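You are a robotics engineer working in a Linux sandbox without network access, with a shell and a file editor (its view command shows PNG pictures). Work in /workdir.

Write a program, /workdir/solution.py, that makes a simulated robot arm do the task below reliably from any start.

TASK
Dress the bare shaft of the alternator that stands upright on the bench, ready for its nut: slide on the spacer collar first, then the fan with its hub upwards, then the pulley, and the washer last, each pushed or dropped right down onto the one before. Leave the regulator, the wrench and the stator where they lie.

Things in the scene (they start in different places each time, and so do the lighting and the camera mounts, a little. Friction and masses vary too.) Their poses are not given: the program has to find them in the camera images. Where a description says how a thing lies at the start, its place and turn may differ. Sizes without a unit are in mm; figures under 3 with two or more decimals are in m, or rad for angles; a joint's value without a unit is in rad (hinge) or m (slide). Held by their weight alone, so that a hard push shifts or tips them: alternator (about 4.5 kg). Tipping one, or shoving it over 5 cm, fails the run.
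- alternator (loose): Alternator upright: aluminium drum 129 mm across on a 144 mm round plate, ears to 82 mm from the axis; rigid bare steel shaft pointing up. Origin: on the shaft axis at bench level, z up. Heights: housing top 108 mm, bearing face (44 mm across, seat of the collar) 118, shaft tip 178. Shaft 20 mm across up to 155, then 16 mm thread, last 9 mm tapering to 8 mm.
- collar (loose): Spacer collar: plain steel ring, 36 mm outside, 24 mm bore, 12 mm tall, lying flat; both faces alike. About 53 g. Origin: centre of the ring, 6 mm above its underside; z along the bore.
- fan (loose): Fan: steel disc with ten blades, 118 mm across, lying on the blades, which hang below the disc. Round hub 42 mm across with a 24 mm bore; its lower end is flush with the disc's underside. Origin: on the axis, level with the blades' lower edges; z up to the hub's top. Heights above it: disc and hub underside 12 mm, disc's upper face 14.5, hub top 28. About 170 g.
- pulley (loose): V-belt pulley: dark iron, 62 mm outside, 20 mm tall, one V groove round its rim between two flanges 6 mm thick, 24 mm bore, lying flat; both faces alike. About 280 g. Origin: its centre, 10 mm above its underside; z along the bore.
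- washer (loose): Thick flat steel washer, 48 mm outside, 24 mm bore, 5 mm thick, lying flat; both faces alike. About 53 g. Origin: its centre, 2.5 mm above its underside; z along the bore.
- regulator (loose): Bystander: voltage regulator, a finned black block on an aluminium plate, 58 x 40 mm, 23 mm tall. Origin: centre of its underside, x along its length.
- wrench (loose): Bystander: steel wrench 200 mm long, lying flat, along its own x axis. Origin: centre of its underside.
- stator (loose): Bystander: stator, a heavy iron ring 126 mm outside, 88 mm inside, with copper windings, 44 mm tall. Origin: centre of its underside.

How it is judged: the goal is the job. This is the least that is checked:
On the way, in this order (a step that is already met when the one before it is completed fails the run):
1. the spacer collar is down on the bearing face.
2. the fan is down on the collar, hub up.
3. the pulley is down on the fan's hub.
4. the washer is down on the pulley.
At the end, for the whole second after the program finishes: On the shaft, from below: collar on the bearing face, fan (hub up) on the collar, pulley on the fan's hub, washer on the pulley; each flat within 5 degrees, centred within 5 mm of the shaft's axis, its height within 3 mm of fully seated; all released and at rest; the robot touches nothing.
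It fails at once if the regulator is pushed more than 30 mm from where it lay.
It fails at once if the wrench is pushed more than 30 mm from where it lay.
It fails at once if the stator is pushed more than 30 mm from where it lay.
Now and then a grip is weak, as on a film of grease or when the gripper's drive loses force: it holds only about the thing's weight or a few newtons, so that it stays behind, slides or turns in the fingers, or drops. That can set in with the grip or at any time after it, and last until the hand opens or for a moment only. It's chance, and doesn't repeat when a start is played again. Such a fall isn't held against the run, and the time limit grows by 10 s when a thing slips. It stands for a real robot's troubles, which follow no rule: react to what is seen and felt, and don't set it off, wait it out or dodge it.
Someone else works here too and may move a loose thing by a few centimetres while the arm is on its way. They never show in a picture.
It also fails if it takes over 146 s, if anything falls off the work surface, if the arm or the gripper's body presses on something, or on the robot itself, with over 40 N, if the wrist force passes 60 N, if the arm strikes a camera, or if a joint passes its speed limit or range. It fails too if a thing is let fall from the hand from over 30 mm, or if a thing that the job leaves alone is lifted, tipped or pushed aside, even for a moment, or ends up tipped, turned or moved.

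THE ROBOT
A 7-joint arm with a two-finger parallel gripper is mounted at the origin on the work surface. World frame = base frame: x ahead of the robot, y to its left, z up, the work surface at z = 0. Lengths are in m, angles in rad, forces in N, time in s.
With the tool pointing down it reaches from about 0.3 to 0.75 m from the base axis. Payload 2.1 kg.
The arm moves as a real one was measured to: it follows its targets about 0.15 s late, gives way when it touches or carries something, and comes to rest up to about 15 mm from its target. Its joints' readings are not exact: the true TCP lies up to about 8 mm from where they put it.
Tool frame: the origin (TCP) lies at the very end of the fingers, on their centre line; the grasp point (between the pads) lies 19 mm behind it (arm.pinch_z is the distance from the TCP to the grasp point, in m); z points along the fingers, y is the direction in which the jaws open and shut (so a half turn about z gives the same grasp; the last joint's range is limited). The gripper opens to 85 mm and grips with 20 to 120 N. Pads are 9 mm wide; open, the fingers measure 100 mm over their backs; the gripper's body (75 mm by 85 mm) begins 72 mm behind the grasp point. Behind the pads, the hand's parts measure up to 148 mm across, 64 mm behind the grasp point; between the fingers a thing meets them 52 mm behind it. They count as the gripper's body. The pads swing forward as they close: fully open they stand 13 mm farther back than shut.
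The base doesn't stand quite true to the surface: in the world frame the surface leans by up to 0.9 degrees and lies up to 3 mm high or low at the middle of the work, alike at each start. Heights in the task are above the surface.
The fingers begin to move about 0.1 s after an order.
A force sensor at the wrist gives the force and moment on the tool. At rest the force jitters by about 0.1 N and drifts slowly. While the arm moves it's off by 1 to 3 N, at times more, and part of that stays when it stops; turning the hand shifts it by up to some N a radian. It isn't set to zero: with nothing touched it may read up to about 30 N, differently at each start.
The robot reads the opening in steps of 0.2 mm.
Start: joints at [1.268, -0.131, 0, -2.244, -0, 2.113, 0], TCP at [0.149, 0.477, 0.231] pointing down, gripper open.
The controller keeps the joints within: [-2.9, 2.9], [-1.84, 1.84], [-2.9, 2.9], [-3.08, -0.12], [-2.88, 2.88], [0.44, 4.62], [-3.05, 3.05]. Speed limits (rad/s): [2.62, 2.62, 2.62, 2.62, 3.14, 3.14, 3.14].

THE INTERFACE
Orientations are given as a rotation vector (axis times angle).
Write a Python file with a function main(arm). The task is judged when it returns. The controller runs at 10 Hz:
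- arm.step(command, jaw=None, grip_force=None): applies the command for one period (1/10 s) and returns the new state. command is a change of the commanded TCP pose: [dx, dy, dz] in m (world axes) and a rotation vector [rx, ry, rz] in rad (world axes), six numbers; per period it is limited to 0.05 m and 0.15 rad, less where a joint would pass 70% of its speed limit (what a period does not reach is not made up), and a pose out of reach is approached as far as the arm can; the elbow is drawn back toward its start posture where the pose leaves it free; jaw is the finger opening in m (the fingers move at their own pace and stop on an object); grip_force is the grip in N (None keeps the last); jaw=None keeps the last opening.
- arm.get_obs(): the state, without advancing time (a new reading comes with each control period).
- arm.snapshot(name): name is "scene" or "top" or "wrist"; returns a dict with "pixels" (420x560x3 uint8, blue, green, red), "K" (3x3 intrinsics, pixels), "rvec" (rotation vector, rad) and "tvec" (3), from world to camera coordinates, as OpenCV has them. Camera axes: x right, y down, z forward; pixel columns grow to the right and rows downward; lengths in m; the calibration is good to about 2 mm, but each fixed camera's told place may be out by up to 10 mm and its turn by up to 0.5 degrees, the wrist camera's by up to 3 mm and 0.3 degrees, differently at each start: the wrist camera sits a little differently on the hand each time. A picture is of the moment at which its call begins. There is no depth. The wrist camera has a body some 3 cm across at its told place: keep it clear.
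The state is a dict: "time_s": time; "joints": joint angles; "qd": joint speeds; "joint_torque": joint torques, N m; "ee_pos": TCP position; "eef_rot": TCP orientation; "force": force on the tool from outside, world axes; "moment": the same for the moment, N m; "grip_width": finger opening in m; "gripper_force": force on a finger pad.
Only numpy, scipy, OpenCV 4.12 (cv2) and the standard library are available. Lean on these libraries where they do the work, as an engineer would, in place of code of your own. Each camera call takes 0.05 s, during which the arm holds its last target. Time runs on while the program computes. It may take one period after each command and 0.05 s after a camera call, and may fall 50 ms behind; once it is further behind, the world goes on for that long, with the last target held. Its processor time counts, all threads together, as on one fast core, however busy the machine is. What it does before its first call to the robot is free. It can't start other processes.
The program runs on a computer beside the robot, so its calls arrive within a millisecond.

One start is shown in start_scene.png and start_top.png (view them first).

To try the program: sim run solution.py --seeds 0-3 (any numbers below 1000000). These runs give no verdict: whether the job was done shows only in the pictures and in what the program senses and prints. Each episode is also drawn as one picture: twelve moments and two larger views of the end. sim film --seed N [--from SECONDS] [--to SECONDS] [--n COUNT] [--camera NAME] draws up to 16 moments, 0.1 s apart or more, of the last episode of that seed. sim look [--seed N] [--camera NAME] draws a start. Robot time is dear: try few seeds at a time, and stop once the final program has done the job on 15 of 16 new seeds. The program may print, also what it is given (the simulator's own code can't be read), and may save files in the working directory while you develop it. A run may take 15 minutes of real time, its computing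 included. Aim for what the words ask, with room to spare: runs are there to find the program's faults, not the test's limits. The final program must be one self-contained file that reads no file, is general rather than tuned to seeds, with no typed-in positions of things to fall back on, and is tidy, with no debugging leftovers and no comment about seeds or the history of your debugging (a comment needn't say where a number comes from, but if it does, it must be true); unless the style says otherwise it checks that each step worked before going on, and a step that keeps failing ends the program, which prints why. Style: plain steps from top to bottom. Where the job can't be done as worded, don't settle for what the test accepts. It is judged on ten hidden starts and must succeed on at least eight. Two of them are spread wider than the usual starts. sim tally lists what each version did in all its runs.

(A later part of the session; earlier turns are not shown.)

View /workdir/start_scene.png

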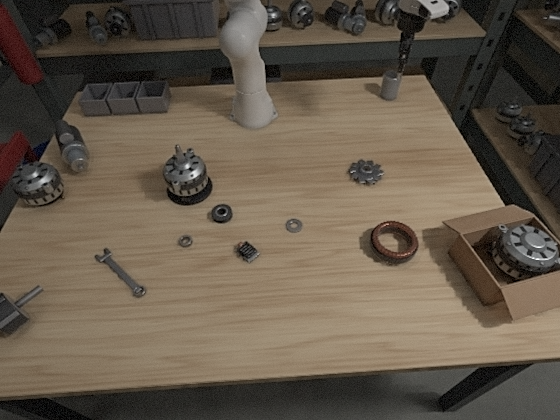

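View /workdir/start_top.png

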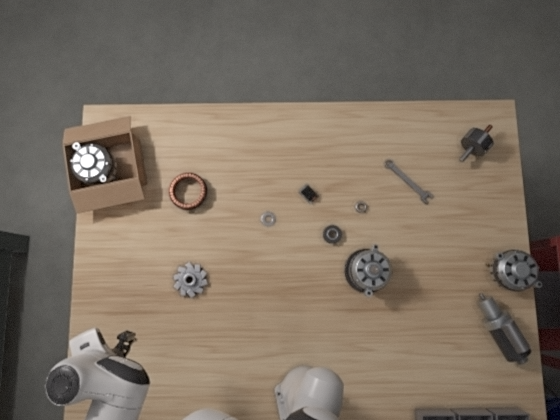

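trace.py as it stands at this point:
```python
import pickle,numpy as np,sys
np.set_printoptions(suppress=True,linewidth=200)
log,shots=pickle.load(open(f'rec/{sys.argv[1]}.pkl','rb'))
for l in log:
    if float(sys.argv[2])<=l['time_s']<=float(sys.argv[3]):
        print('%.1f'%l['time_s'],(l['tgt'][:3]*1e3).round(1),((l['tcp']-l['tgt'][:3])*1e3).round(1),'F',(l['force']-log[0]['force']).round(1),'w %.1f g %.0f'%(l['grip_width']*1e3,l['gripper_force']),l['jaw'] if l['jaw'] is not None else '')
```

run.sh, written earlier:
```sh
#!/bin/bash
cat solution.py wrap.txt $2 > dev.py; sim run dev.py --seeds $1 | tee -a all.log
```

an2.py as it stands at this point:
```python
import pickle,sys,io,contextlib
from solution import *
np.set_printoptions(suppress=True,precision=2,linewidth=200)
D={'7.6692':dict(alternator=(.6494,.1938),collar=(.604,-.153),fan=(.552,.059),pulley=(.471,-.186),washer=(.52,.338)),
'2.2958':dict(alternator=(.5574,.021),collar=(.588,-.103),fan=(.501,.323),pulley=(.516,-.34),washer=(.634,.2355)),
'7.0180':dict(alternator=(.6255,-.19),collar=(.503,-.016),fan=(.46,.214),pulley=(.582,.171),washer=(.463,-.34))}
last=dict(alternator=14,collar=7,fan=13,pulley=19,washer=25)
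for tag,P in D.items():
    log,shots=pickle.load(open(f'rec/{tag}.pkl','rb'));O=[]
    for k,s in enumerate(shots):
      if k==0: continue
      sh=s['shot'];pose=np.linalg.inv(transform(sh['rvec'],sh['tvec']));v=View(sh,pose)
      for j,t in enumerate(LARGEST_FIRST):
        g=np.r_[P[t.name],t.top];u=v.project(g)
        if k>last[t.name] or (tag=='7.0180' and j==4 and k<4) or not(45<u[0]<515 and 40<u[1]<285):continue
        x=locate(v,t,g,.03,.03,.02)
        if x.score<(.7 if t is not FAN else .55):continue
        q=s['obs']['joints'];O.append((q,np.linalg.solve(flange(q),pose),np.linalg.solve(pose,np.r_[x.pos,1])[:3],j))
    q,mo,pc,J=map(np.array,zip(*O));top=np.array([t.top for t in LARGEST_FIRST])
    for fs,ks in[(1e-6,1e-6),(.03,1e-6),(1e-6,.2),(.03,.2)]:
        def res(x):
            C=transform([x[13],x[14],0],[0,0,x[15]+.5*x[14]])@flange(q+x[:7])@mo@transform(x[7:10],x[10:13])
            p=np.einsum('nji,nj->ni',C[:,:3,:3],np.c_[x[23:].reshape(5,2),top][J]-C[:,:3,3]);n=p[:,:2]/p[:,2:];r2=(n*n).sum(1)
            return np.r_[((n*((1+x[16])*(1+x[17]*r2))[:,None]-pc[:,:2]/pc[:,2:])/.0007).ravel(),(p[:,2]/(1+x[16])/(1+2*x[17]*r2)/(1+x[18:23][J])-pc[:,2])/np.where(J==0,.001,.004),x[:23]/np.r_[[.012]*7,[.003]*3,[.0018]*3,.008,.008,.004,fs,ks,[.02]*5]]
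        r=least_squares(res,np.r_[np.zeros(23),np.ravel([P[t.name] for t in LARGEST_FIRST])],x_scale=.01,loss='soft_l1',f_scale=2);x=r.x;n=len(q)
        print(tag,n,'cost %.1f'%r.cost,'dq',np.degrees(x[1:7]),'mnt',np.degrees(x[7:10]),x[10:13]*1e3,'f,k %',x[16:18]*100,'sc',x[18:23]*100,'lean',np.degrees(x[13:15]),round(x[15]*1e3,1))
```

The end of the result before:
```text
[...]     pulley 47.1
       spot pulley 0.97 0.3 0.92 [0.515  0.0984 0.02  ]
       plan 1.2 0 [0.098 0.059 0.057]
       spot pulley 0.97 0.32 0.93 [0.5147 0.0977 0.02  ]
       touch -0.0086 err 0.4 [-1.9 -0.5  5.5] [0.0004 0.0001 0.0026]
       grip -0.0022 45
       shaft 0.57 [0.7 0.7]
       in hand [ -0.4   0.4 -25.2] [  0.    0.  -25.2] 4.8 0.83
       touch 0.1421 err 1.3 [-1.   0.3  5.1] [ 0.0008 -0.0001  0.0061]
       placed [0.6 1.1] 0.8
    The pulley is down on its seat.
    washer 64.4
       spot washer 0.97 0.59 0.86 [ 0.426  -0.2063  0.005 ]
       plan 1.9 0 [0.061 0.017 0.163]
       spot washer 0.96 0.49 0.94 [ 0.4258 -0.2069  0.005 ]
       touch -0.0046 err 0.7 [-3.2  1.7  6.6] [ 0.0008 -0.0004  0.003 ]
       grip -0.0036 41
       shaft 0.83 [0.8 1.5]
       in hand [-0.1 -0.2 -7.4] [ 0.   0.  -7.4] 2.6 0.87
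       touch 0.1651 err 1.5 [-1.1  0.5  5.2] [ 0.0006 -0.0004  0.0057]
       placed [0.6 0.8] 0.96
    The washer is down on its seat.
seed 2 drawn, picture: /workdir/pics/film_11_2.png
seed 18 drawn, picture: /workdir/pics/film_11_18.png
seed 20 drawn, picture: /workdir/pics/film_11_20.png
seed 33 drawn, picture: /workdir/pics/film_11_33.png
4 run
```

```bash
cd /workdir; cat > inj.txt <<'E'

# ---- development only: let go of the part once, at a chosen distance from the shaft
_plan = dict(PLAN)
_st = dict(shaft=None, n=0, w=0)
_fs = find_shaft
def find_shaft(robot, part, shaft, yaw):
    _st['shaft'] = shaft; return _fs(robot, part, shaft, yaw)
_step = _Rec.step
def _s(s, c, jaw=None, grip_force=None):
    r = s.robot
    if r.held and r.held.name in _plan and _st['shaft'] is not None:
        d, z = _plan[r.held.name]; p = r.tcp()[:3, 3]
        if distance(p, _st['shaft']) < d and p[2] < z and (p[2] > .2 or d < .02):
            print('   INJECT', r.held.name, p.round(3), round(distance(p, _st['shaft']), 3)); del _plan[r.held.name]; _st.update(n=4, w=r.held.width + .002)
    if _st['n']:
        _st['n'] -= 1; jaw = _st['w'] if _st['n'] > 1 else 0
    return _step(s, c, jaw, grip_force)
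_Rec.step = _s
E
sed "s/PLAN/collar=(.25,1),fan=(.3,1),pulley=(.01,.2)/" inj.txt > i1.txt; ./run.sh 2 i1.txt | grep -v "spot alt"
```

```text
seed 2: ran (113.81 s, 0.16 s of it while the program computed)
  peaks (forces smoothed over 0.04 s; joint_speed as a share of its limit): {'wrist_N': 18.05, 'joint_speed': 0.36}; upsets: ['collar was moved 19 mm at 15.6 s']
  printed:
    REC 0.5713
       spot fan 0.88 -0.03 0.5 [ 0.5511 -0.2579  0.0299]
       cal 6 [-0.   -0.23 -0.09 -0.39  1.37 -0.49  0.46  0.09 -0.04  0.  ] [ 0.6 -2.7 -0.5] [ 0.08 -0.01] -1.2 rms 0.15 3.2
    collar 11.7
       spot collar 0.87 0.54 0.87 [0.6788 0.1273 0.012 ]
       plan 1.2 0 [0.084 0.43  0.436]
       spot collar 0.77 0.6 0.93 [0.6957 0.1183 0.012 ]
    collar: it has been moved.
       at 17.3 [0.679 0.127 0.042 1.385 0.   ]
    collar 18.8
       spot collar 0.89 0.57 0.84 [0.6953 0.1186 0.012 ]
       plan 1.2 0 [0.081 0.431 0.439]
       spot collar 0.8 0.59 0.93 [0.6958 0.1183 0.012 ]
       touch -0.002 err 0.9 [-1.8 -0.2  4.8] [0.0014 0.0003 0.0034]
       grip -0.0028 40
       INJECT collar [ 0.549 -0.17   0.226] 0.248
    collar: it slipped out of the fingers.
       at 27.9 [ 0.45  -0.267  0.225  0.916  0.   ]
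    collar 28.4
       spot collar 0.88 0.62 0.87 [ 0.4554 -0.1999  0.012 ]
       spot collar 0.91 0.6 0.86 [ 0.4554 -0.1996  0.012 ]
       plan 0.9 0 [0.026 0.031 0.028]
       spot collar 0.82 0.57 0.93 [ 0.4553 -0.2001  0.012 ]
       touch -0.0028 err 0.1 [-1.1  0.2  4.9] [ 0.0008 -0.0004  0.0026]
       grip -0.0017 42
       shaft 0.88 [0.2 0. ]
       in hand [  0.2   0.1 -13. ] [  0.   0. -13.] 1.2 0.79
       side 0.1177 [-1.7  1.9  4.3]
       touch 0.1177 err 0.7 [-1.9  1.5  5.5] [ 0.0003 -0.0004  0.0045]
       placed [-0.3  3.5] 0.55
    The collar is down on its seat.
    fan 45.8
       spot fan 0.85 -0.01 0.58 [ 0.5551 -0.2418  0.028 ]
       plan 1.2 0 [1.    0.081 0.081]
       spot fan 0.81 0.03 0.61 [ 0.5553 -0.2417  0.028 ]
       touch 0.0117 err 1.1 [-0.8  0.4  3.6] [ 0.0007 -0.0007  0.0053]
       grip -0.0028 42
       INJECT fan [ 0.547 -0.237  0.212] 0.204
    fan: it slipped out of the fingers.
       at 54.6 [ 0.509 -0.259  0.225  0.824  0.   ]
    fan 55.1
       spot fan 0.86 -0.01 0.58 [ 0.5105 -0.2406  0.028 ]
       plan 1.2 0 [1.    0.051 0.036]
       spot fan 0.79 0.03 0.64 [ 0.5106 -0.2406  0.028 ]
       touch 0.0112 err 0.7 [-1.4 -0.5  4.6] [ 0.0007 -0.0002  0.006 ]
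       grip -0.003 42
       shaft 0.88 [-0.1 -0. ]
       in hand [ -0.5   0.1 -15.2] [  0.    0.  -15.1] 2.0 0.55
       touch 0.1315 err 0.6 [-1.2  0.9  5.5] [ 0.0006 -0.0005  0.0063]
       placed [ 1.8 -0.3] 0.53
    The fan is down on its seat.
    pulley 72.7
       spot pulley 0.98 0.3 0.88 [0.5183 0.2818 0.02  ]
       plan 1.2 0 [0.093 0.512 0.515]
       spot pulley 0.97 0.33 0.89 [0.5192 0.2812 0.02  ]
       touch -0.01 err -1.0 [-3.5 -1.3  5.3] [0.0002 0.0001 0.0036]
       grip -0.0035 47
       shaft 0.52 [1.7 0. ]
       in hand [  1.    0.3 -24.9] [  0.    0.  -24.9] 3.1 0.8
       INJECT pulley [ 0.372 -0.347  0.197] 0.003
    pulley: it slipped out of the fingers.
       at 88.4 [ 0.373 -0.346  0.182  0.887  0.   ]
       placed [0.  1.5] 0.74
       touch 0.1659 err 0.3 [-1.4  1.2  7.7] [ 0.0002 -0.0002  0.0083]
    The pulley is down on its seat.
    washer 95.2
       spot washer 0.98 0.61 0.83 [ 0.5278 -0.0396  0.005 ]
       plan 1.2 0 [0.069 0.222 0.2  ]
       spot washer 0.95 0.52 0.94 [ 0.528  -0.0399  0.005 ]
       touch -0.0054 err -0.2 [-3.3  0.4  5.9] [0.0007 0.     0.0034]
       grip -0.0032 42
       shaft 0.8 [1.9 0.2]
       in hand [-0.7  0.8 -7.3] [ 0.   0.  -7.4] 2.6 0.85
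       side 0.1643 [-1.4  0.7  3.8]
       touch 0.1643 err 0.6 [-1.6  0.9  5.2] [ 0.0005 -0.0003  0.0061]
       placed [0.6 1.8] 0.93
    The washer is down on its seat.
seed 2 drawn, picture: /workdir/pics/film_12_2.png
1 run
```

```bash
cd /workdir; sed "s/PLAN/collar=(.1,1),fan=(.1,1),pulley=(.1,1),washer=(.1,1)/" inj.txt > i1.txt; ./run.sh 4,5 i1.txt | grep -v "spot alt\|  grip\|in hand"; sed "s/PLAN/collar=(.07,1),fan=(.07,1),pulley=(.07,1),washer=(.07,1)/" inj.txt > i1.txt; ./run.sh 6,7 i1.txt | grep -v "spot alt\|  grip\|in hand"
```

```text
seed 4: ran (126.09 s, 0.59 s of it while the program computed)
  peaks (forces smoothed over 0.04 s; joint_speed as a share of its limit): {'wrist_N': 14.08, 'joint_speed': 0.36}
  printed:
    REC 17.3552
       spot pulley 0.96 0.57 0.84 [ 0.4536 -0.0539  0.0103]
       cal 6 [-0.   -0.14 -0.08 -0.08  1.45 -0.52  0.58  0.11  0.02  0.03] [ 1.2 -0.3  0. ] [ 0.13 -0.02] -1.1 rms 0.17 2.1
    collar 11.7
       spot collar 0.89 0.58 0.87 [0.6018 0.0953 0.012 ]
       plan 1.2 0 [0.043 0.293 0.284]
       spot collar 0.76 0.57 0.94 [0.6015 0.094  0.012 ]
       touch -0.0014 err 1.5 [-1.  -0.1  4.7] [0.001  0.0003 0.0028]
       INJECT collar [ 0.473 -0.205  0.225] 0.093
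    collar: it slipped out of the fingers.
       at 22.4 [ 0.476 -0.217  0.225  1.028  0.   ]
    collar 22.9
       spot collar 0.8 0.64 0.93 [ 0.4561 -0.0999  0.012 ]
       spot collar 0.86 0.59 0.91 [ 0.457  -0.0982  0.012 ]
       plan 1.2 0 [0.027 0.059 0.048]
       spot collar 0.72 0.58 0.96 [ 0.4563 -0.0994  0.012 ]
       touch -0.0023 err 0.6 [-3.3  1.   6. ] [ 0.0008 -0.0007  0.0031]
       shaft 0.89 [0.3 0.2]
    collar: it has slid or turned in the fingers.
       at 34.1 [ 0.476 -0.217  0.225  1.028  0.   ]
       touch 0.0057 err 5.7 [-1.2  0.4  5.6] [ 0.0011 -0.0006  0.0031]
    collar 40.1
       spot collar 0.85 0.59 0.91 [ 0.4599 -0.097   0.012 ]
       plan 1.3 0 [0.026 0.064 0.047]
       spot collar 0.71 0.58 0.96 [ 0.4591 -0.0982  0.012 ]
       touch -0.0022 err 0.6 [-3.1  0.1  6.2] [ 0.0007 -0.0005  0.0032]
       shaft 0.88 [-0. -0.]
       side 0.1192 [-2.1  1.3  4.8]
       touch 0.1192 err 2.1 [-1.8  1.2  5.6] [ 0.0005 -0.0004  0.0048]
       placed [1.6 0.8] 0.61
    The collar is down on its seat.
    fan 57.1
       spot fan 0.89 -0.11 0.63 [ 0.6702 -0.0745  0.028 ]
       plan 1.2 0 [1.    0.188 0.194]
       spot fan 0.85 -0.13 0.69 [ 0.67   -0.0753  0.028 ]
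       touch 0.0132 err 2.7 [-0.5 -0.   3.6] [ 0.0012 -0.0002  0.0056]
       INJECT fan [ 0.476 -0.206  0.223] 0.093
    fan: it slipped out of the fingers.
       at 67.4 [ 0.476 -0.217  0.225  1.028  0.   ]
    fan 67.9
       spot fan 0.88 -0.06 0.23 [ 0.5068 -0.1542  0.028 ]
       spot fan 0.87 -0.08 0.25 [ 0.5059 -0.148   0.028 ]
       spot fan 0.68 0.16 0.05 [ 0.1275 -0.6551  0.028 ]
       spot fan 0.77 0.11 0.23 [ 0.4617 -0.2917  0.028 ]
    fan: it is nowhere to be seen lying flat on the bench.
       at 80.6 [ 0.448 -0.321  0.225 -0.622  0.   ]
    fan 81.0
       spot fan 0.76 0.09 0.29 [ 0.4537 -0.2833  0.028 ]
       spot fan 0.87 -0.08 0.25 [ 0.5059 -0.1475  0.028 ]
       spot fan 0.68 0.15 0.04 [ 0.1273 -0.6557  0.028 ]
       spot fan 0.77 0.12 0.24 [ 0.4596 -0.2919  0.028 ]
    fan: it is nowhere to be seen lying flat on the bench.
       at 95.1 [ 0.452 -0.321  0.225 -0.618  0.   ]
    fan 95.6
       spot fan 0.76 0.09 0.27 [ 0.4517 -0.2833  0.028 ]
       spot fan 0.87 -0.08 0.24 [ 0.5061 -0.1476  0.028 ]
       spot fan 0.68 0.15 0.04 [ 0.128  -0.6557  0.028 ]
       spot fan 0.77 0.11 0.24 [ 0.4613 -0.2924  0.028 ]
    fan: it is nowhere to be seen lying flat on the bench.
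       at 109.7 [ 0.448 -0.321  0.225 -0.622  0.   ]
    fan 110.2
       spot fan 0.76 0.09 0.29 [ 0.4533 -0.2835  0.028 ]
       spot fan 0.87 -0.07 0.25 [ 0.5062 -0.1482  0.028 ]
       spot fan 0.68 0.15 0.05 [ 0.1347 -0.6508  0.028 ]
       spot fan 0.77 0.11 0.24 [ 0.4621 -0.2918  0.028 ]
    fan: it is nowhere to be seen lying flat on the bench.
       at 124.3 [ 0.448 -0.321  0.225 -0.622  0.   ]
    Stopped: the fan could not be fitted in 5 tries.
seed 5: ran (103.47 s, 0.82 s of it while the program computed)
  peaks (forces smoothed over 0.04 s; joint_speed as a share of its limit): {'wrist_N': 16.85, 'joint_speed': 0.49}
  printed:
    REC 3.5259
       cal 5 [ 0.    0.    0.12  0.21  1.42 -0.56  0.4  -0.08  0.02  0.03] [0.1 0.2 0.1] [0.03 0.01] 0.4 rms 0.22 2.1
    collar 9.1
       spot collar 0.93 0.61 0.89 [ 0.3759 -0.2183  0.012 ]
       plan -1.2 0 [0.127 0.424 0.404]
       spot collar 0.82 0.57 0.93 [ 0.3765 -0.2165  0.012 ]
       touch -0.0 err 2.8 [-1.3  0.7  4.7] [ 0.0006 -0.0004  0.0018]
    collar: it slipped out of the fingers.
       at 17.4 [ 0.375 -0.215  0.085 -1.726  0.   ]
    collar 19.0
       spot collar 0.92 0.61 0.87 [ 0.3826 -0.2191  0.012 ]
       plan -1.2 0 [6.80564687e+35 4.25000000e-01 4.05000000e-01]
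       spot collar 0.81 0.57 0.91 [ 0.383  -0.2182  0.012 ]
       touch 0.0 err 2.9 [-1.7  0.2  4.4] [ 0.0006 -0.0007  0.0018]
       INJECT collar [0.4   0.26  0.225] 0.092
    collar: it slipped out of the fingers.
       at 28.7 [ 0.397  0.268  0.225 -0.851  0.   ]
    collar 29.2
       spot collar 0.29 0.21 0.04 [0.3578 0.2317 0.012 ]
       spot collar 0.88 0.56 0.86 [0.6064 0.2525 0.012 ]
       plan 0.0 0 [0.063 0.136 0.176]
       spot collar 0.74 0.59 0.94 [0.6063 0.2523 0.012 ]
       touch -0.0006 err 2.3 [-1.1 -0.1  4.4] [0.0009 0.0003 0.006 ]
       shaft 0.86 [ 0.1 -0.2]
       side 0.1235 [-1.4  0.8  0.1]
       touch 0.1187 err 1.5 [-2.8 -0.5  5.5] [0.0002 0.0003 0.0031]
       placed [2.6 1.6] 0.59
    The collar is down on its seat.
    fan 51.3
       spot fan 0.88 -0.03 0.63 [ 0.4758 -0.0475  0.028 ]
       plan -1.2 0 [1.    0.281 0.257]
       spot fan 0.81 -0.0 0.68 [ 0.476  -0.0459  0.0281]
       touch 0.0131 err 2.5 [-1.8 -0.3  4.5] [ 0.0008 -0.0003  0.0055]
    fan: it slipped out of the fingers.
       at 59.4 [ 0.474 -0.046  0.091 -1.3    0.   ]
    fan 61.0
       spot fan 0.88 -0.02 0.62 [ 0.4818 -0.0465  0.028 ]
       plan -1.2 0 [1.    0.281 0.258]
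       spot fan 0.81 0.01 0.69 [ 0.482  -0.0455  0.028 ]
       touch 0.0131 err 2.6 [-1.4  0.1  4.8] [ 0.0008 -0.0001  0.0055]
       INJECT fan [0.402 0.262 0.225] 0.091
    fan: it slipped out of the fingers.
       at 70.4 [ 0.397  0.268  0.225 -0.851  0.   ]
    fan 70.9
       spot fan 0.82 0.05 0.26 [0.4478 0.1457 0.028 ]
       spot fan 0.87 0.03 0.22 [0.4511 0.1392 0.028 ]
       spot fan 0.34 0.98 0.53 [0.6367 0.1256 0.028 ]
       spot fan 0.75 -0.12 0.29 [0.3541 0.3543 0.028 ]
    fan: it is nowhere to be seen lying flat on the bench.
       at 82.4 [0.365 0.361 0.225 0.78  0.   ]
    fan 82.9
       spot fan 0.74 -0.14 0.24 [0.3501 0.3444 0.028 ]
       spot fan 0.87 0.02 0.24 [0.4517 0.1394 0.028 ]
       spot fan 0.34 0.98 0.53 [0.6365 0.1248 0.028 ]
       spot fan 0.75 -0.11 0.3 [0.3551 0.3527 0.028 ]
    fan: it is nowhere to be seen lying flat on the bench.
       at 92.0 [0.365 0.361 0.225 0.78  0.   ]
    fan 92.5
       spot fan 0.74 -0.13 0.23 [0.3499 0.3446 0.028 ]
       spot fan 0.87 0.02 0.22 [0.4518 0.139  0.028 ]
       spot fan 0.34 0.98 0.54 [0.6369 0.1251 0.028 ]
       spot fan 0.74 -0.11 0.3 [0.3557 0.3527 0.028 ]
    fan: it is nowhere to be seen lying flat on the bench.
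       at 101.7 [0.365 0.361 0.225 0.78  0.   ]
    Stopped: the fan could not be fitted in 5 tries.
seed 4 drawn, picture: /workdir/pics/film_14_4.png
seed 5 drawn, picture: /workdir/pics/film_14_5.png
2 run
seed 6: ran (79.24 s, 0.64 s of it while the program computed)
  peaks (forces smoothed over 0.04 s; joint_speed as a share of its limit): {'wrist_N': 13.77, 'joint_speed': 0.44}
  printed:
    REC 7.9159
       spot fan 0.88 -0.05 0.62 [0.64   0.1398 0.0352]
       spot fan 0.91 0.01 0.56 [0.6443 0.1326 0.0334]
       cal 7 [ 0.    0.22  0.15  0.16  1.39 -0.65  0.44  0.02  0.1   0.06] [-0.1 -1.4 -0.3] [-0.02  0.02] -0.6 rms 0.32 3.2
    collar 10.1
       spot collar 0.9 0.59 0.93 [ 0.5522 -0.1765  0.012 ]
       plan -1.0 0 [0.028 0.353 0.34 ]
       spot collar 0.82 0.57 0.94 [ 0.5529 -0.1756  0.012 ]
       touch -0.0028 err 0.1 [-0.7  0.5  4.1] [0.0007 0.0004 0.0026]
       shaft 0.92 [-0.1  0.1]
       INJECT collar [0.536 0.242 0.224] 0.065
    collar: it slipped out of the fingers.
       at 22.2 [ 0.501  0.3    0.22  -1.073  0.   ]
       placed [2.1 0.3] 0.52
    collar 30.2
       spot collar 0.23 0.17 0.02 [0.3958 0.3025 0.012 ]
       spot collar 0.14 0.1 0.05 [0.5507 0.1123 0.012 ]
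       spot collar 0.29 0.21 0.12 [0.5782 0.3826 0.012 ]
       spot collar 0.31 0.22 -0.0 [ 0.3682 -0.0669  0.012 ]
    collar: it is nowhere to be seen lying flat on the bench.
       at 40.9 [ 0.51  -0.089  0.225 -0.173  0.   ]
    collar 41.4
       spot collar 0.29 0.21 -0.0 [ 0.4269 -0.1042  0.012 ]
       spot collar 0.14 0.11 0.05 [0.5511 0.1116 0.012 ]
       spot collar 0.29 0.22 0.12 [0.5787 0.3844 0.012 ]
       spot collar 0.31 0.22 -0.0 [ 0.3548 -0.0546  0.012 ]
    collar: it is nowhere to be seen lying flat on the bench.
       at 52.5 [ 0.51  -0.089  0.225 -0.173  0.   ]
    collar 53.0
       spot collar 0.29 0.21 -0.0 [ 0.4213 -0.1184  0.012 ]
       spot collar 0.14 0.1 0.05 [0.551  0.1124 0.012 ]
       spot collar 0.29 0.22 0.12 [0.5782 0.3825 0.012 ]
       spot collar 0.29 0.21 -0.0 [ 0.4393 -0.0984  0.012 ]
    collar: it is nowhere to be seen lying flat on the bench.
       at 65.0 [ 0.514 -0.089  0.225 -0.172  0.   ]
    collar 65.5
       spot collar 0.29 0.21 -0.0 [ 0.4214 -0.1087  0.012 ]
       spot collar 0.14 0.1 0.05 [0.5513 0.1128 0.012 ]
       spot collar 0.29 0.22 0.12 [0.573  0.3934 0.012 ]
       spot collar 0.29 0.21 -0.0 [ 0.436 -0.082  0.012]
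    collar: it is nowhere to be seen lying flat on the bench.
       at 77.4 [ 0.514 -0.089  0.225 -0.172  0.   ]
    Stopped: the collar could not be fitted in 5 tries.
seed 7: ran (130.28 s, 0.53 s of it while the program computed)
  peaks (forces smoothed over 0.04 s; joint_speed as a share of its limit): {'wrist_N': 17.94, 'joint_speed': 0.52}
  printed:
    REC 4.1581
       spot fan 0.91 -0.04 0.59 [0.6074 0.1045 0.0343]
       spot pulley 0.98 0.31 0.86 [0.5564 0.257  0.014 ]
       spot washer 0.98 0.6 0.73 [ 0.4588 -0.2748  0.0111]
       spot fan 0.84 -0.05 0.67 [0.5939 0.1037 0.0338]
       cal 9 [ 0.    0.25  0.26  0.17  1.48 -0.55  0.73  0.09  0.03  0.03] [ 1.6 -1.2 -0.2] [-0.04  0.07] -0.6 rms 0.23 2.2
    collar 9.8
       spot collar 0.88 0.64 0.88 [ 0.6913 -0.0936  0.012 ]
       plan -1.2 0 [0.065 0.145 0.162]
       spot collar 0.83 0.55 0.92 [ 0.6907 -0.0935  0.012 ]
       touch -0.0026 err 0.3 [-2.7  0.4  4.9] [ 0.0008 -0.0002  0.0028]
       shaft 0.91 [-0.1 -0.4]
       INJECT collar [ 0.448 -0.014  0.224] 0.066
    collar: it slipped out of the fingers.
       at 21.2 [ 0.438  0.05   0.22  -1.488  0.   ]
       placed [ 1.3 -1.1] 0.57
    collar 29.5
       spot collar 0.24 0.15 0.02 [0.3565 0.1654 0.012 ]
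       spot collar 0.9 0.56 0.88 [ 0.4805 -0.0588  0.012 ]
       plan 1.9 0.35 [0.038 0.025 0.144]
       spot collar 0.81 0.56 0.93 [ 0.4806 -0.0594  0.012 ]
       touch -0.0021 err 0.8 [-0.6 -0.   3.5] [ 0.0009 -0.0001  0.0033]
    collar: it lay too close to the alternator for an upright grip.
       at 45.6 [ 0.489 -0.087  0.225  1.778  0.35 ]
       touch 0.0003 err 0.3 [-1.1 -0.1  4.1] [ 0.0007 -0.      0.0049]
    collar 51.5
       spot collar 0.91 0.57 0.9 [ 0.4886 -0.0883  0.012 ]
       plan 1.9 0 [0.066 0.025 0.175]
       spot collar 0.78 0.54 0.95 [ 0.4891 -0.0896  0.012 ]
       touch -0.0034 err -0.6 [-4.   1.1  7.5] [ 0.0007 -0.0003  0.0032]
       shaft 0.91 [-0.1  0.5]
       touch 0.1167 err -0.3 [-2.4 -0.2  7.4] [-0.     -0.0001  0.0023]
       placed [ 0.8 -2.1] 0.58
    The collar is down on its seat.
    fan 71.6
       spot fan 0.87 -0.04 0.65 [0.5966 0.1161 0.028 ]
       plan -0.6 0 [1.    0.029 0.046]
       spot fan 0.8 0.01 0.69 [0.5954 0.1154 0.0281]
       touch 0.0092 err -1.4 [-2.8 -0.8  4.3] [0.0006 0.0003 0.0028]
    fan: it slipped out of the fingers.
       at 79.8 [ 0.602  0.119  0.077 -0.408  0.   ]
    fan 81.5
       spot fan 0.87 -0.04 0.68 [0.6075 0.1202 0.028 ]
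       plan -0.6 0 [1.    0.04  0.056]
       spot fan 0.81 0.01 0.69 [0.6065 0.1196 0.0281]
       touch 0.0091 err -1.4 [-2.8 -0.6  4.9] [0.0007 0.     0.0027]
       INJECT fan [0.486 0.003 0.229] 0.068
    fan: it slipped out of the fingers.
       at 91.2 [ 0.445 -0.033  0.225 -1.488  0.   ]
    fan 91.7
       spot fan 0.69 -0.16 0.28 [0.4556 0.0597 0.028 ]
       spot fan 0.87 -0.05 0.25 [ 0.4249 -0.213   0.028 ]
       spot fan 0.31 0.35 0.08 [ 0.7059 -0.3275  0.028 ]
       spot fan 0.73 -0.18 0.28 [0.4644 0.0649 0.028 ]
    fan: it is nowhere to be seen lying flat on the bench.
       at 104.0 [0.474 0.047 0.225 0.099 0.   ]
    fan 104.5
       spot fan 0.71 -0.21 0.27 [0.4501 0.0641 0.028 ]
       spot fan 0.87 -0.05 0.25 [ 0.4259 -0.2129  0.028 ]
       spot fan 0.31 0.35 0.08 [ 0.7066 -0.3246  0.028 ]
       spot fan 0.73 -0.17 0.26 [0.4604 0.0647 0.028 ]
    fan: it is nowhere to be seen lying flat on the bench.
       at 116.2 [0.474 0.047 0.225 0.099 0.   ]
    fan 116.7
       spot fan 0.71 -0.19 0.26 [0.4495 0.0647 0.028 ]
       spot fan 0.87 -0.05 0.25 [ 0.4252 -0.2126  0.028 ]
       spot fan 0.31 0.35 0.08 [ 0.7065 -0.3252  0.028 ]
       spot fan 0.72 -0.17 0.25 [0.4602 0.0708 0.028 ]
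    fan: it is nowhere to be seen lying flat on the bench.
       at 128.5 [0.474 0.047 0.225 0.099 0.   ]
    Stopped: the fan could not be fitted in 5 tries.
seed 6 drawn, picture: /workdir/pics/film_16_6.png
seed 7 drawn, picture: /workdir/pics/film_16_7.png
2 run
```

```bash
cd /workdir; python3 trace.py 3.5259 15.6 17.6; echo; python3 trace.py 3.5259 57.6 59.6; echo; python3 trace.py 4.1581 78 80; echo;  python3 trace.py 17.3552 29.3 34.1; grep "in hand" all.log | tail -12; cat > pick.py <<'E'
import pickle,cv2,numpy as np,sys
I=[]
for a in sys.argv[1:]:
    tag,t=a.split(':');log,shots=pickle.load(open(f'rec/{tag}.pkl','rb'))
    s=min([s for s in shots if s['cam']=='wrist'],key=lambda s:abs(s['obs']['time_s']-float(t)))
    im=s['shot']['pixels'].copy();cv2.putText(im,'%s t=%.1f'%(tag,s['obs']['time_s']),(5,20),0,.6,(0,255,0),2);I.append(im)
I+=[0*I[0]]*(-len(I)%3)
cv2.imwrite('m.png',np.vstack([np.hstack(I[k:k+3]) for k in range(0,len(I),3)]))
E
python3 pick.py 17.3552:34 17.3552:69 3.5259:72 7.9159:24 7.9159:31 4.1581:23 4.1581:99 4.1581:37 4.1581:40
```

View /workdir/m.png

```text
15.6 [ 374.8 -215.5    9. ] [-0.5 -0.7  6.7] F [ 0.4 -0.6 -0.3] w 47.9 g 0 
15.7 [ 374.8 -215.5    6. ] [ 0.3 -1.2  6.3] F [ 0.7 -0.9 -0.6] w 47.9 g 0 
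15.8 [ 374.8 -215.5    3. ] [ 0.5 -1.3  5.8] F [ 0.7 -0.8 -0.2] w 47.9 g 0 
15.9 [ 374.8 -215.5    1.8] [ 0.5 -1.1  3.6] F [ 0.2 -0.7 -0.3] w 47.9 g 0 
16.0 [ 374.8 -215.5    0.6] [ 0.4 -0.8  2. ] F [ 0.6 -0.8 -0.3] w 47.9 g 0 
16.1 [ 374.8 -215.5   -0.6] [ 0.5 -0.6  1.5] F [-0.8 -0.1  4.3] w 47.9 g 2 
16.2 [ 374.8 -215.5   -1.8] [ 0.6 -0.4  1.8] F [-1.7  0.2  5.3] w 47.9 g 3 0.044
16.3 [ 374.8 -215.5   -1.2] [ 0.7 -0.4  1.2] F [ 0.3 -1.2  2.8] w 43.9 g 2 0.04
16.4 [ 374.8 -215.5   -0.6] [ 2.8 -0.5  1.1] F [ 1.6 -0.4  1.2] w 40.1 g 1 0.036000000000000004
16.5 [ 374.8 -215.5    0. ] [ 4.1 -1.   1. ] F [1.8 0.1 2.3] w 36.1 g 4 0.032
16.6 [ 374.8 -215.5    0.6] [ 5.2 -1.4  0.8] F [ 0.8 -0.1  2.3] w 33.6 g 42 0
16.7 [ 374.8 -215.5    0.6] [ 5.7 -1.8  1.2] F [-0.1  0.2  8.5] w 32.3 g 37 0
16.8 [ 374.8 -215.5    0.6] [ 5.7 -1.8  1.2] F [ 0.5 -1.1  0. ] w 34.0 g 9 0
16.9 [ 374.8 -215.5    0.6] [ 5.6 -2.2  1.2] F [ 0.4 -0.3  3.1] w 34.5 g 3 0
17.0 [ 374.8 -215.5    0.6] [ 5.3 -2.4  1. ] F [ 0.2 -0.4  3.3] w 34.5 g 3 
17.1 [ 374.8 -215.5    5. ] [ 5.4 -2.5 -3.4] F [ 0.3 -0.5  1.2] w 34.5 g 4 
17.2 [ 374.8 -215.5   17.2] [  5.5  -2.5 -15.6] F [ 0.5 -0.6 -1.9] w 34.3 g 4 
17.3 [ 374.8 -215.5   35.7] [  6.1  -2.9 -32.8] F [ 0.4 -1.3 -1.4] w 34.3 g 4 
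17.4 [ 374.8 -215.5   58.8] [  7.6  -3.1 -47.6] F [ 0.8 -0.2 -1. ] w 15.0 g 0 
17.5 [ 374.8 -215.5   85. ] [ 10.5  -3.2 -54.6] F [ 1.4 -1.5  0.9] w 0.0 g 0 0.052

57.6 [474.  -45.7  14.8] [ 0.6 -0.5  3.4] F [ 0.7 -0.5 -0.3] w 54.0 g 0 
57.7 [474.  -45.7  13.6] [ 0.5 -0.5  2. ] F [ 0.5 -0.6 -0.1] w 54.0 g 0 
57.8 [474.  -45.7  12.4] [ 0.5 -0.4  1.6] F [-0.3 -0.7  3.1] w 54.0 g 2 
57.9 [474.  -45.7  11.2] [ 0.6 -0.3  1.9] F [-0.4 -0.9  1.9] w 54.0 g 1 
58.0 [474.  -45.7  10. ] [ 0.8 -0.3  3.1] F [-0.6 -0.5  3.2] w 54.0 g 2 
58.1 [474.  -45.7   8.8] [ 0.8 -0.3  4.3] F [-1.2 -0.9  4.4] w 54.0 g 2 
58.2 [474.  -45.7   7.6] [ 0.8 -0.3  5.5] F [-1.2 -0.7  5.5] w 54.0 g 3 0.05
58.3 [474.  -45.7   8.2] [ 0.9 -0.3  4.8] F [-1.2  0.2  6.3] w 50.0 g 3 0.046000000000000006
58.4 [474.  -45.7   8.8] [ 2.9 -0.   4.8] F [-1.2  0.7  9.7] w 46.1 g 5 0.04200000000000001
58.5 [474.  -45.7   9.4] [4.4 0.3 4.8] F [-1.3 -0.7  8.1] w 42.1 g 4 0.038000000000000006
58.6 [474.  -45.7  10. ] [5.  0.1 4.8] F [ 0.  -0.6  6.4] w 39.0 g 42 0
58.7 [474.  -45.7  10. ] [ 5.5 -0.2  5.4] F [ 0.3 -0.6  6.4] w 39.0 g 41 0
58.8 [474.  -45.7  10. ] [ 5.5 -0.2  5.4] F [-0.3 -0.9  8. ] w 40.8 g 9 0
58.9 [474.  -45.7  10. ] [ 5.4 -0.2  5. ] F [-0.7 -0.6  6.7] w 41.0 g 5 0
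59.0 [474.  -45.7  10. ] [ 5.4 -0.2  5. ] F [-0.3 -0.7  6.5] w 41.0 g 5 
59.1 [474.  -45.7  14.2] [ 5.4 -0.2  0.8] F [-0.9 -0.6  6.2] w 41.0 g 4 
59.2 [474.  -45.7  25.9] [  5.5  -0.3 -10.9] F [ 0.3 -0.5 -0.7] w 41.0 g 1 
59.3 [474.  -45.7  43.6] [  5.7  -0.4 -28.2] F [-0.3 -1.1 -2.6] w 41.0 g 2 
59.4 [474.  -45.7  65.7] [  6.6  -0.2 -45.7] F [ 1.2 -0.5 -2. ] w 32.9 g 0 
59.5 [474.  -45.7  90.9] [  9.1   0.5 -55.3] F [ 1.6 -0.6  0.1] w 8.7 g 0 0.058

78.0 [593.4 115.   12.4] [1.1 0.1 2.1] F [ 0.3 -0.7  0.1] w 54.0 g 0 
78.2 [593.4 115.   11.2] [1.1 0.2 2.3] F [-0.  -0.8 -0.1] w 54.0 g 0 
78.2 [593.4 115.   10. ] [0.9 0.3 2.6] F [ 0.  -0.7 -0.2] w 54.0 g 0 
78.3 [593.4 115.    8.8] [0.8 0.3 2.8] F [-0.2 -0.9 -0.4] w 54.0 g 0 
78.5 [593.4 115.    7.6] [0.6 0.2 2.7] F [-2.8 -1.4  4.2] w 54.0 g 2 
78.5 [593.4 115.    6.4] [0.6 0.3 2.8] F [-1.3 -1.1  2.7] w 54.0 g 1 0.05
78.7 [593.4 115.    7. ] [0.8 0.3 2.2] F [-1.  -0.6  3.8] w 50.0 g 2 0.046000000000000006
78.8 [593.4 115.    7.6] [1.8 1.3 2.3] F [-1.1 -0.7  3.1] w 45.9 g 1 0.04200000000000001
78.8 [593.4 115.    8.2] [2.5 1.1 2.4] F [-0.9 -1.   3.5] w 42.1 g 8 0.038000000000000006
79.0 [593.4 115.    8.8] [3.2 1.  2.4] F [-0.6 -0.9  4.7] w 40.1 g 42 0
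79.0 [593.4 115.    8.8] [3.7 1.2 2.8] F [-0.7 -1.   4.9] w 40.1 g 42 0
79.2 [593.4 115.    8.8] [3.7 1.2 2.8] F [-1.6 -0.5  1.1] w 41.2 g 5 0
79.2 [593.4 115.    8.8] [3.6 1.2 2.7] F [-0.2 -0.8  3.8] w 40.8 g 6 0
79.3 [593.4 115.    8.8] [3.6 1.1 2.6] F [-0.4 -0.6  3.9] w 40.8 g 7 
79.5 [593.7 115.1  11.2] [3.3 1.  0.2] F [-0.8 -1.   3.4] w 40.8 g 7 
79.5 [594.6 115.5  18.1] [ 2.5  0.7 -6.7] F [-0.4 -0.9 -1.2] w 40.5 g 7 
79.7 [596.  116.   28.8] [  1.5   0.1 -17. ] F [-0.6 -1.2 -1.9] w 40.5 g 7 
79.8 [597.8 116.8  42.6] [  2.4  -0.1 -28.5] F [ 0.3 -0.8 -1.7] w 40.3 g 7 
79.8 [599.9 117.6  58.9] [  5.2   0.  -36. ] F [ 0.8 -0.1 -0.8] w 20.4 g 0 
80.0 [602.2 118.6  77.2] [  6.5  -0.2 -37.7] F [ 1.  -0.9  0. ] w 0.4 g 0 0.058

29.4 [454.4 -99.   27. ] [-3.4  1.9  9.5] F [-0.   0.2  0.5] w 47.9 g 0 
29.5 [454.4 -99.   24. ] [-3.5  1.9 11.3] F [0.5 0.2 0.5] w 47.9 g 0 
29.6 [454.4 -99.   21. ] [-3.1  1.8 11.8] F [-0.2 -0.1  0.2] w 47.9 g 0 
29.7 [454.4 -99.   18. ] [-3.   1.7 10.9] F [0.3 0.  0.1] w 47.9 g 0 
29.8 [454.4 -99.   15. ] [-3.   1.7  9.2] F [ 0.4 -0.1  0.5] w 47.9 g 0 
29.9 [454.4 -99.   12. ] [-2.5  1.5  7.9] F [ 0.4 -0.2  0.6] w 47.9 g 0 
30.0 [454.4 -99.    9. ] [-1.4  1.   7.2] F [ 0.3 -0.2  0.3] w 47.9 g 0 
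30.1 [454.4 -99.    6. ] [-0.2  0.4  6.9] F [0.2 0.2 0.3] w 47.9 g 0 
30.2 [454.4 -99.    3. ] [ 0.6 -0.2  6.5] F [0.3 0.1 0.2] w 47.9 g 0 
30.3 [454.4 -99.    1.8] [ 0.9 -0.6  4.2] F [ 0.2  0.3 -0. ] w 47.9 g 0 
30.4 [454.4 -99.    0.6] [ 1.  -0.7  2.5] F [ 0.3  0.5 -0.4] w 47.9 g 0 
30.5 [454.4 -99.   -0.6] [ 1.  -0.7  1.8] F [ 0.4  0.4 -0.1] w 47.9 g 0 
30.6 [454.4 -99.   -1.8] [ 0.9 -0.7  2. ] F [0.1 0.4 0. ] w 47.9 g 0 
30.7 [454.4 -99.   -3. ] [ 0.8 -0.7  2.3] F [0.  0.4 0.3] w 47.9 g 0 
30.8 [454.4 -99.   -4.2] [ 0.7 -0.7  2.6] F [-3.   1.   6.3] w 47.9 g 3 
30.9 [454.4 -99.   -5.4] [ 0.8 -0.7  3.1] F [-2.8  1.1  6.6] w 47.9 g 3 0.044
31.0 [454.4 -99.   -4.8] [ 0.8 -0.8  2.5] F [-1.1  0.6  4.6] w 43.9 g 2 0.04
31.1 [454.4 -99.   -4.2] [ 2.4 -1.9  2.4] F [ 0.6 -0.   4.3] w 40.1 g 2 0.036000000000000004
31.2 [454.4 -99.   -3.6] [ 3.7 -2.6  2.3] F [-2.4  0.7 11. ] w 36.1 g 6 0.032
31.3 [454.4 -99.   -3. ] [ 4.2 -2.7  2.1] F [-1.9  1.   8.3] w 32.7 g 37 0
31.4 [454.4 -99.   -3. ] [ 4.5 -2.7  2.6] F [-3.   1.3  8.3] w 32.5 g 40 0
31.5 [454.4 -99.   -3. ] [ 4.5 -2.7  2.7] F [-2.6  1.2  9.2] w 32.5 g 41 0
31.6 [454.4 -99.   -3. ] [ 4.5 -2.8  2.7] F [-2.9  1.1  9.3] w 32.5 g 41 
31.7 [454.4 -99.    1.5] [ 4.5 -2.7 -1.8] F [-2.3  1.8  5.6] w 32.5 g 40 
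31.8 [454.4 -99.   13.9] [  4.6  -2.7 -14.1] F [-0.2  0.2 -1.7] w 32.5 g 40 
31.9 [454.4 -99.   32.6] [  5.1  -2.8 -32. ] F [ 0.1  0.3 -2.9] w 32.5 g 40 
32.0 [454.4 -99.   56.1] [  7.2  -3.2 -48.4] F [ 0.8 -0.7 -2.5] w 32.5 g 40 
32.1 [454.4 -99.   82.8] [ 10.1  -3.6 -56.7] F [ 0.9 -0.5 -1.4] w 33.4 g 24 
32.2 [454.4 -99.  111. ] [ 11.7  -3.2 -56.7] F [ 1.1  0.7 -0.5] w 34.3 g 4 
32.3 [454.4 -99.  139.2] [ 10.   -1.9 -52. ] F [ 0.7 -0.5 -0.2] w 31.6 g 47 
32.4 [454.4 -99.  165.9] [  5.1  -0.1 -45.9] F [-0.2  0.1  0.1] w 31.6 g 47 
32.5 [454.4 -99.  189.4] [ -0.8   1.5 -39.4] F [-0.2  0.4 -0.4] w 31.6 g 47 
32.6 [454.4 -99.  208.1] [ -5.6   2.7 -31.7] F [-0.6  0.   0.7] w 31.6 g 47 
32.7 [454.4 -99.  220.5] [ -8.2   3.2 -22.5] F [0.3 0.  0.5] w 31.6 g 47 
32.8 [454.4 -99.  225. ] [ -8.6   3.3 -11.3] F [0.1 0.1 0.7] w 31.6 g 47 
32.9 [ 455.6 -102.7  225. ] [-8.6  6.7 -3.1] F [-0.3  0.8 -0.1] w 31.6 g 47 
33.0 [ 458.7 -112.9  225. ] [-10.3  16.1  -0.6] F [-0.7  1.3 -0.3] w 31.6 g 47 
33.1 [ 462.7 -127.9  225. ] [-11.5  26.   -0.5] F [-0.6  0.7 -0.4] w 31.6 g 47 
33.2 [ 466.9 -146.1  225. ] [-11.   31.8  -0.6] F [ 0.2  1.1 -0.4] w 31.6 g 47 
33.3 [ 470.6 -165.7  225. ] [-8.7 33.  -0.5] F [ 0.6 -0.9  0.3] w 31.6 g 47 
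33.4 [ 473.3 -184.7  225. ] [-5.3 31.3 -0.8] F [ 0.7 -1.3 -0.8] w 31.6 g 47 
33.5 [ 475.  -201.1  225. ] [-2.1 27.5 -1.4] F [-0.7 -0.1 -0.7] w 31.6 g 47 
33.6 [ 475.9 -212.5  225. ] [ 0.4 21.2 -2. ] F [ 0.  -0.9 -0.8] w 31.6 g 47 
33.7 [ 476.1 -216.8  225. ] [ 2.1 11.9 -2.2] F [ 0.7 -1.  -0.1] w 31.6 g 47 
33.8 [ 476.1 -216.8  225. ] [ 3.   4.3 -2.1] F [ 0.8  0.2 -0.3] w 31.6 g 47 
33.9 [ 476.1 -216.8  225. ] [ 3.2  2.8 -1.6] F [ 0.6  0.1 -0.4] w 31.6 g 47 
34.0 [ 476.1 -216.8  225. ] [ 2.9  3.  -1. ] F [ 0.3  0.1 -0.4] w 31.6 g 47 
34.1 [ 476.1 -216.8  225. ] [ 2.6  3.  -0.9] F [ 0.2  0.1 -0.7] w 31.6 g 47 
       in hand [ -0.4   0.4 -25.2] [  0.    0.  -25.2] 4.8 0.83
       in hand [-0.1 -0.2 -7.4] [ 0.   0.  -7.4] 2.6 0.87
       in hand [  0.2   0.1 -13. ] [  0.   0. -13.] 1.2 0.79
       in hand [ -0.5   0.1 -15.2] [  0.    0.  -15.1] 2.0 0.55
       in hand [  1.    0.3 -24.9] [  0.    0.  -24.9] 3.1 0.8
       in hand [-0.7  0.8 -7.3] [ 0.   0.  -7.4] 2.6 0.85
       in hand [ -4.8   1.  -12.9] [  0.    0.  -12.9] 13.3 0.71
       in hand [  0.1  -0.  -12.9] [  0.    0.  -12.9] 2.3 0.79
       in hand [ -1.9   0.5 -12.8] [  0.    0.  -12.8] 3.4 0.7
       in hand [  1.7  -1.3 -12.8] [  0.    0.  -12.8] 5.8 0.57
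       in hand [ -0.3   0.2 -12.9] [  0.    0.  -12.8] 2.0 0.79
       in hand [ -0.3   0.2 -13. ] [  0.    0.  -12.9] 4.9 0.82
```

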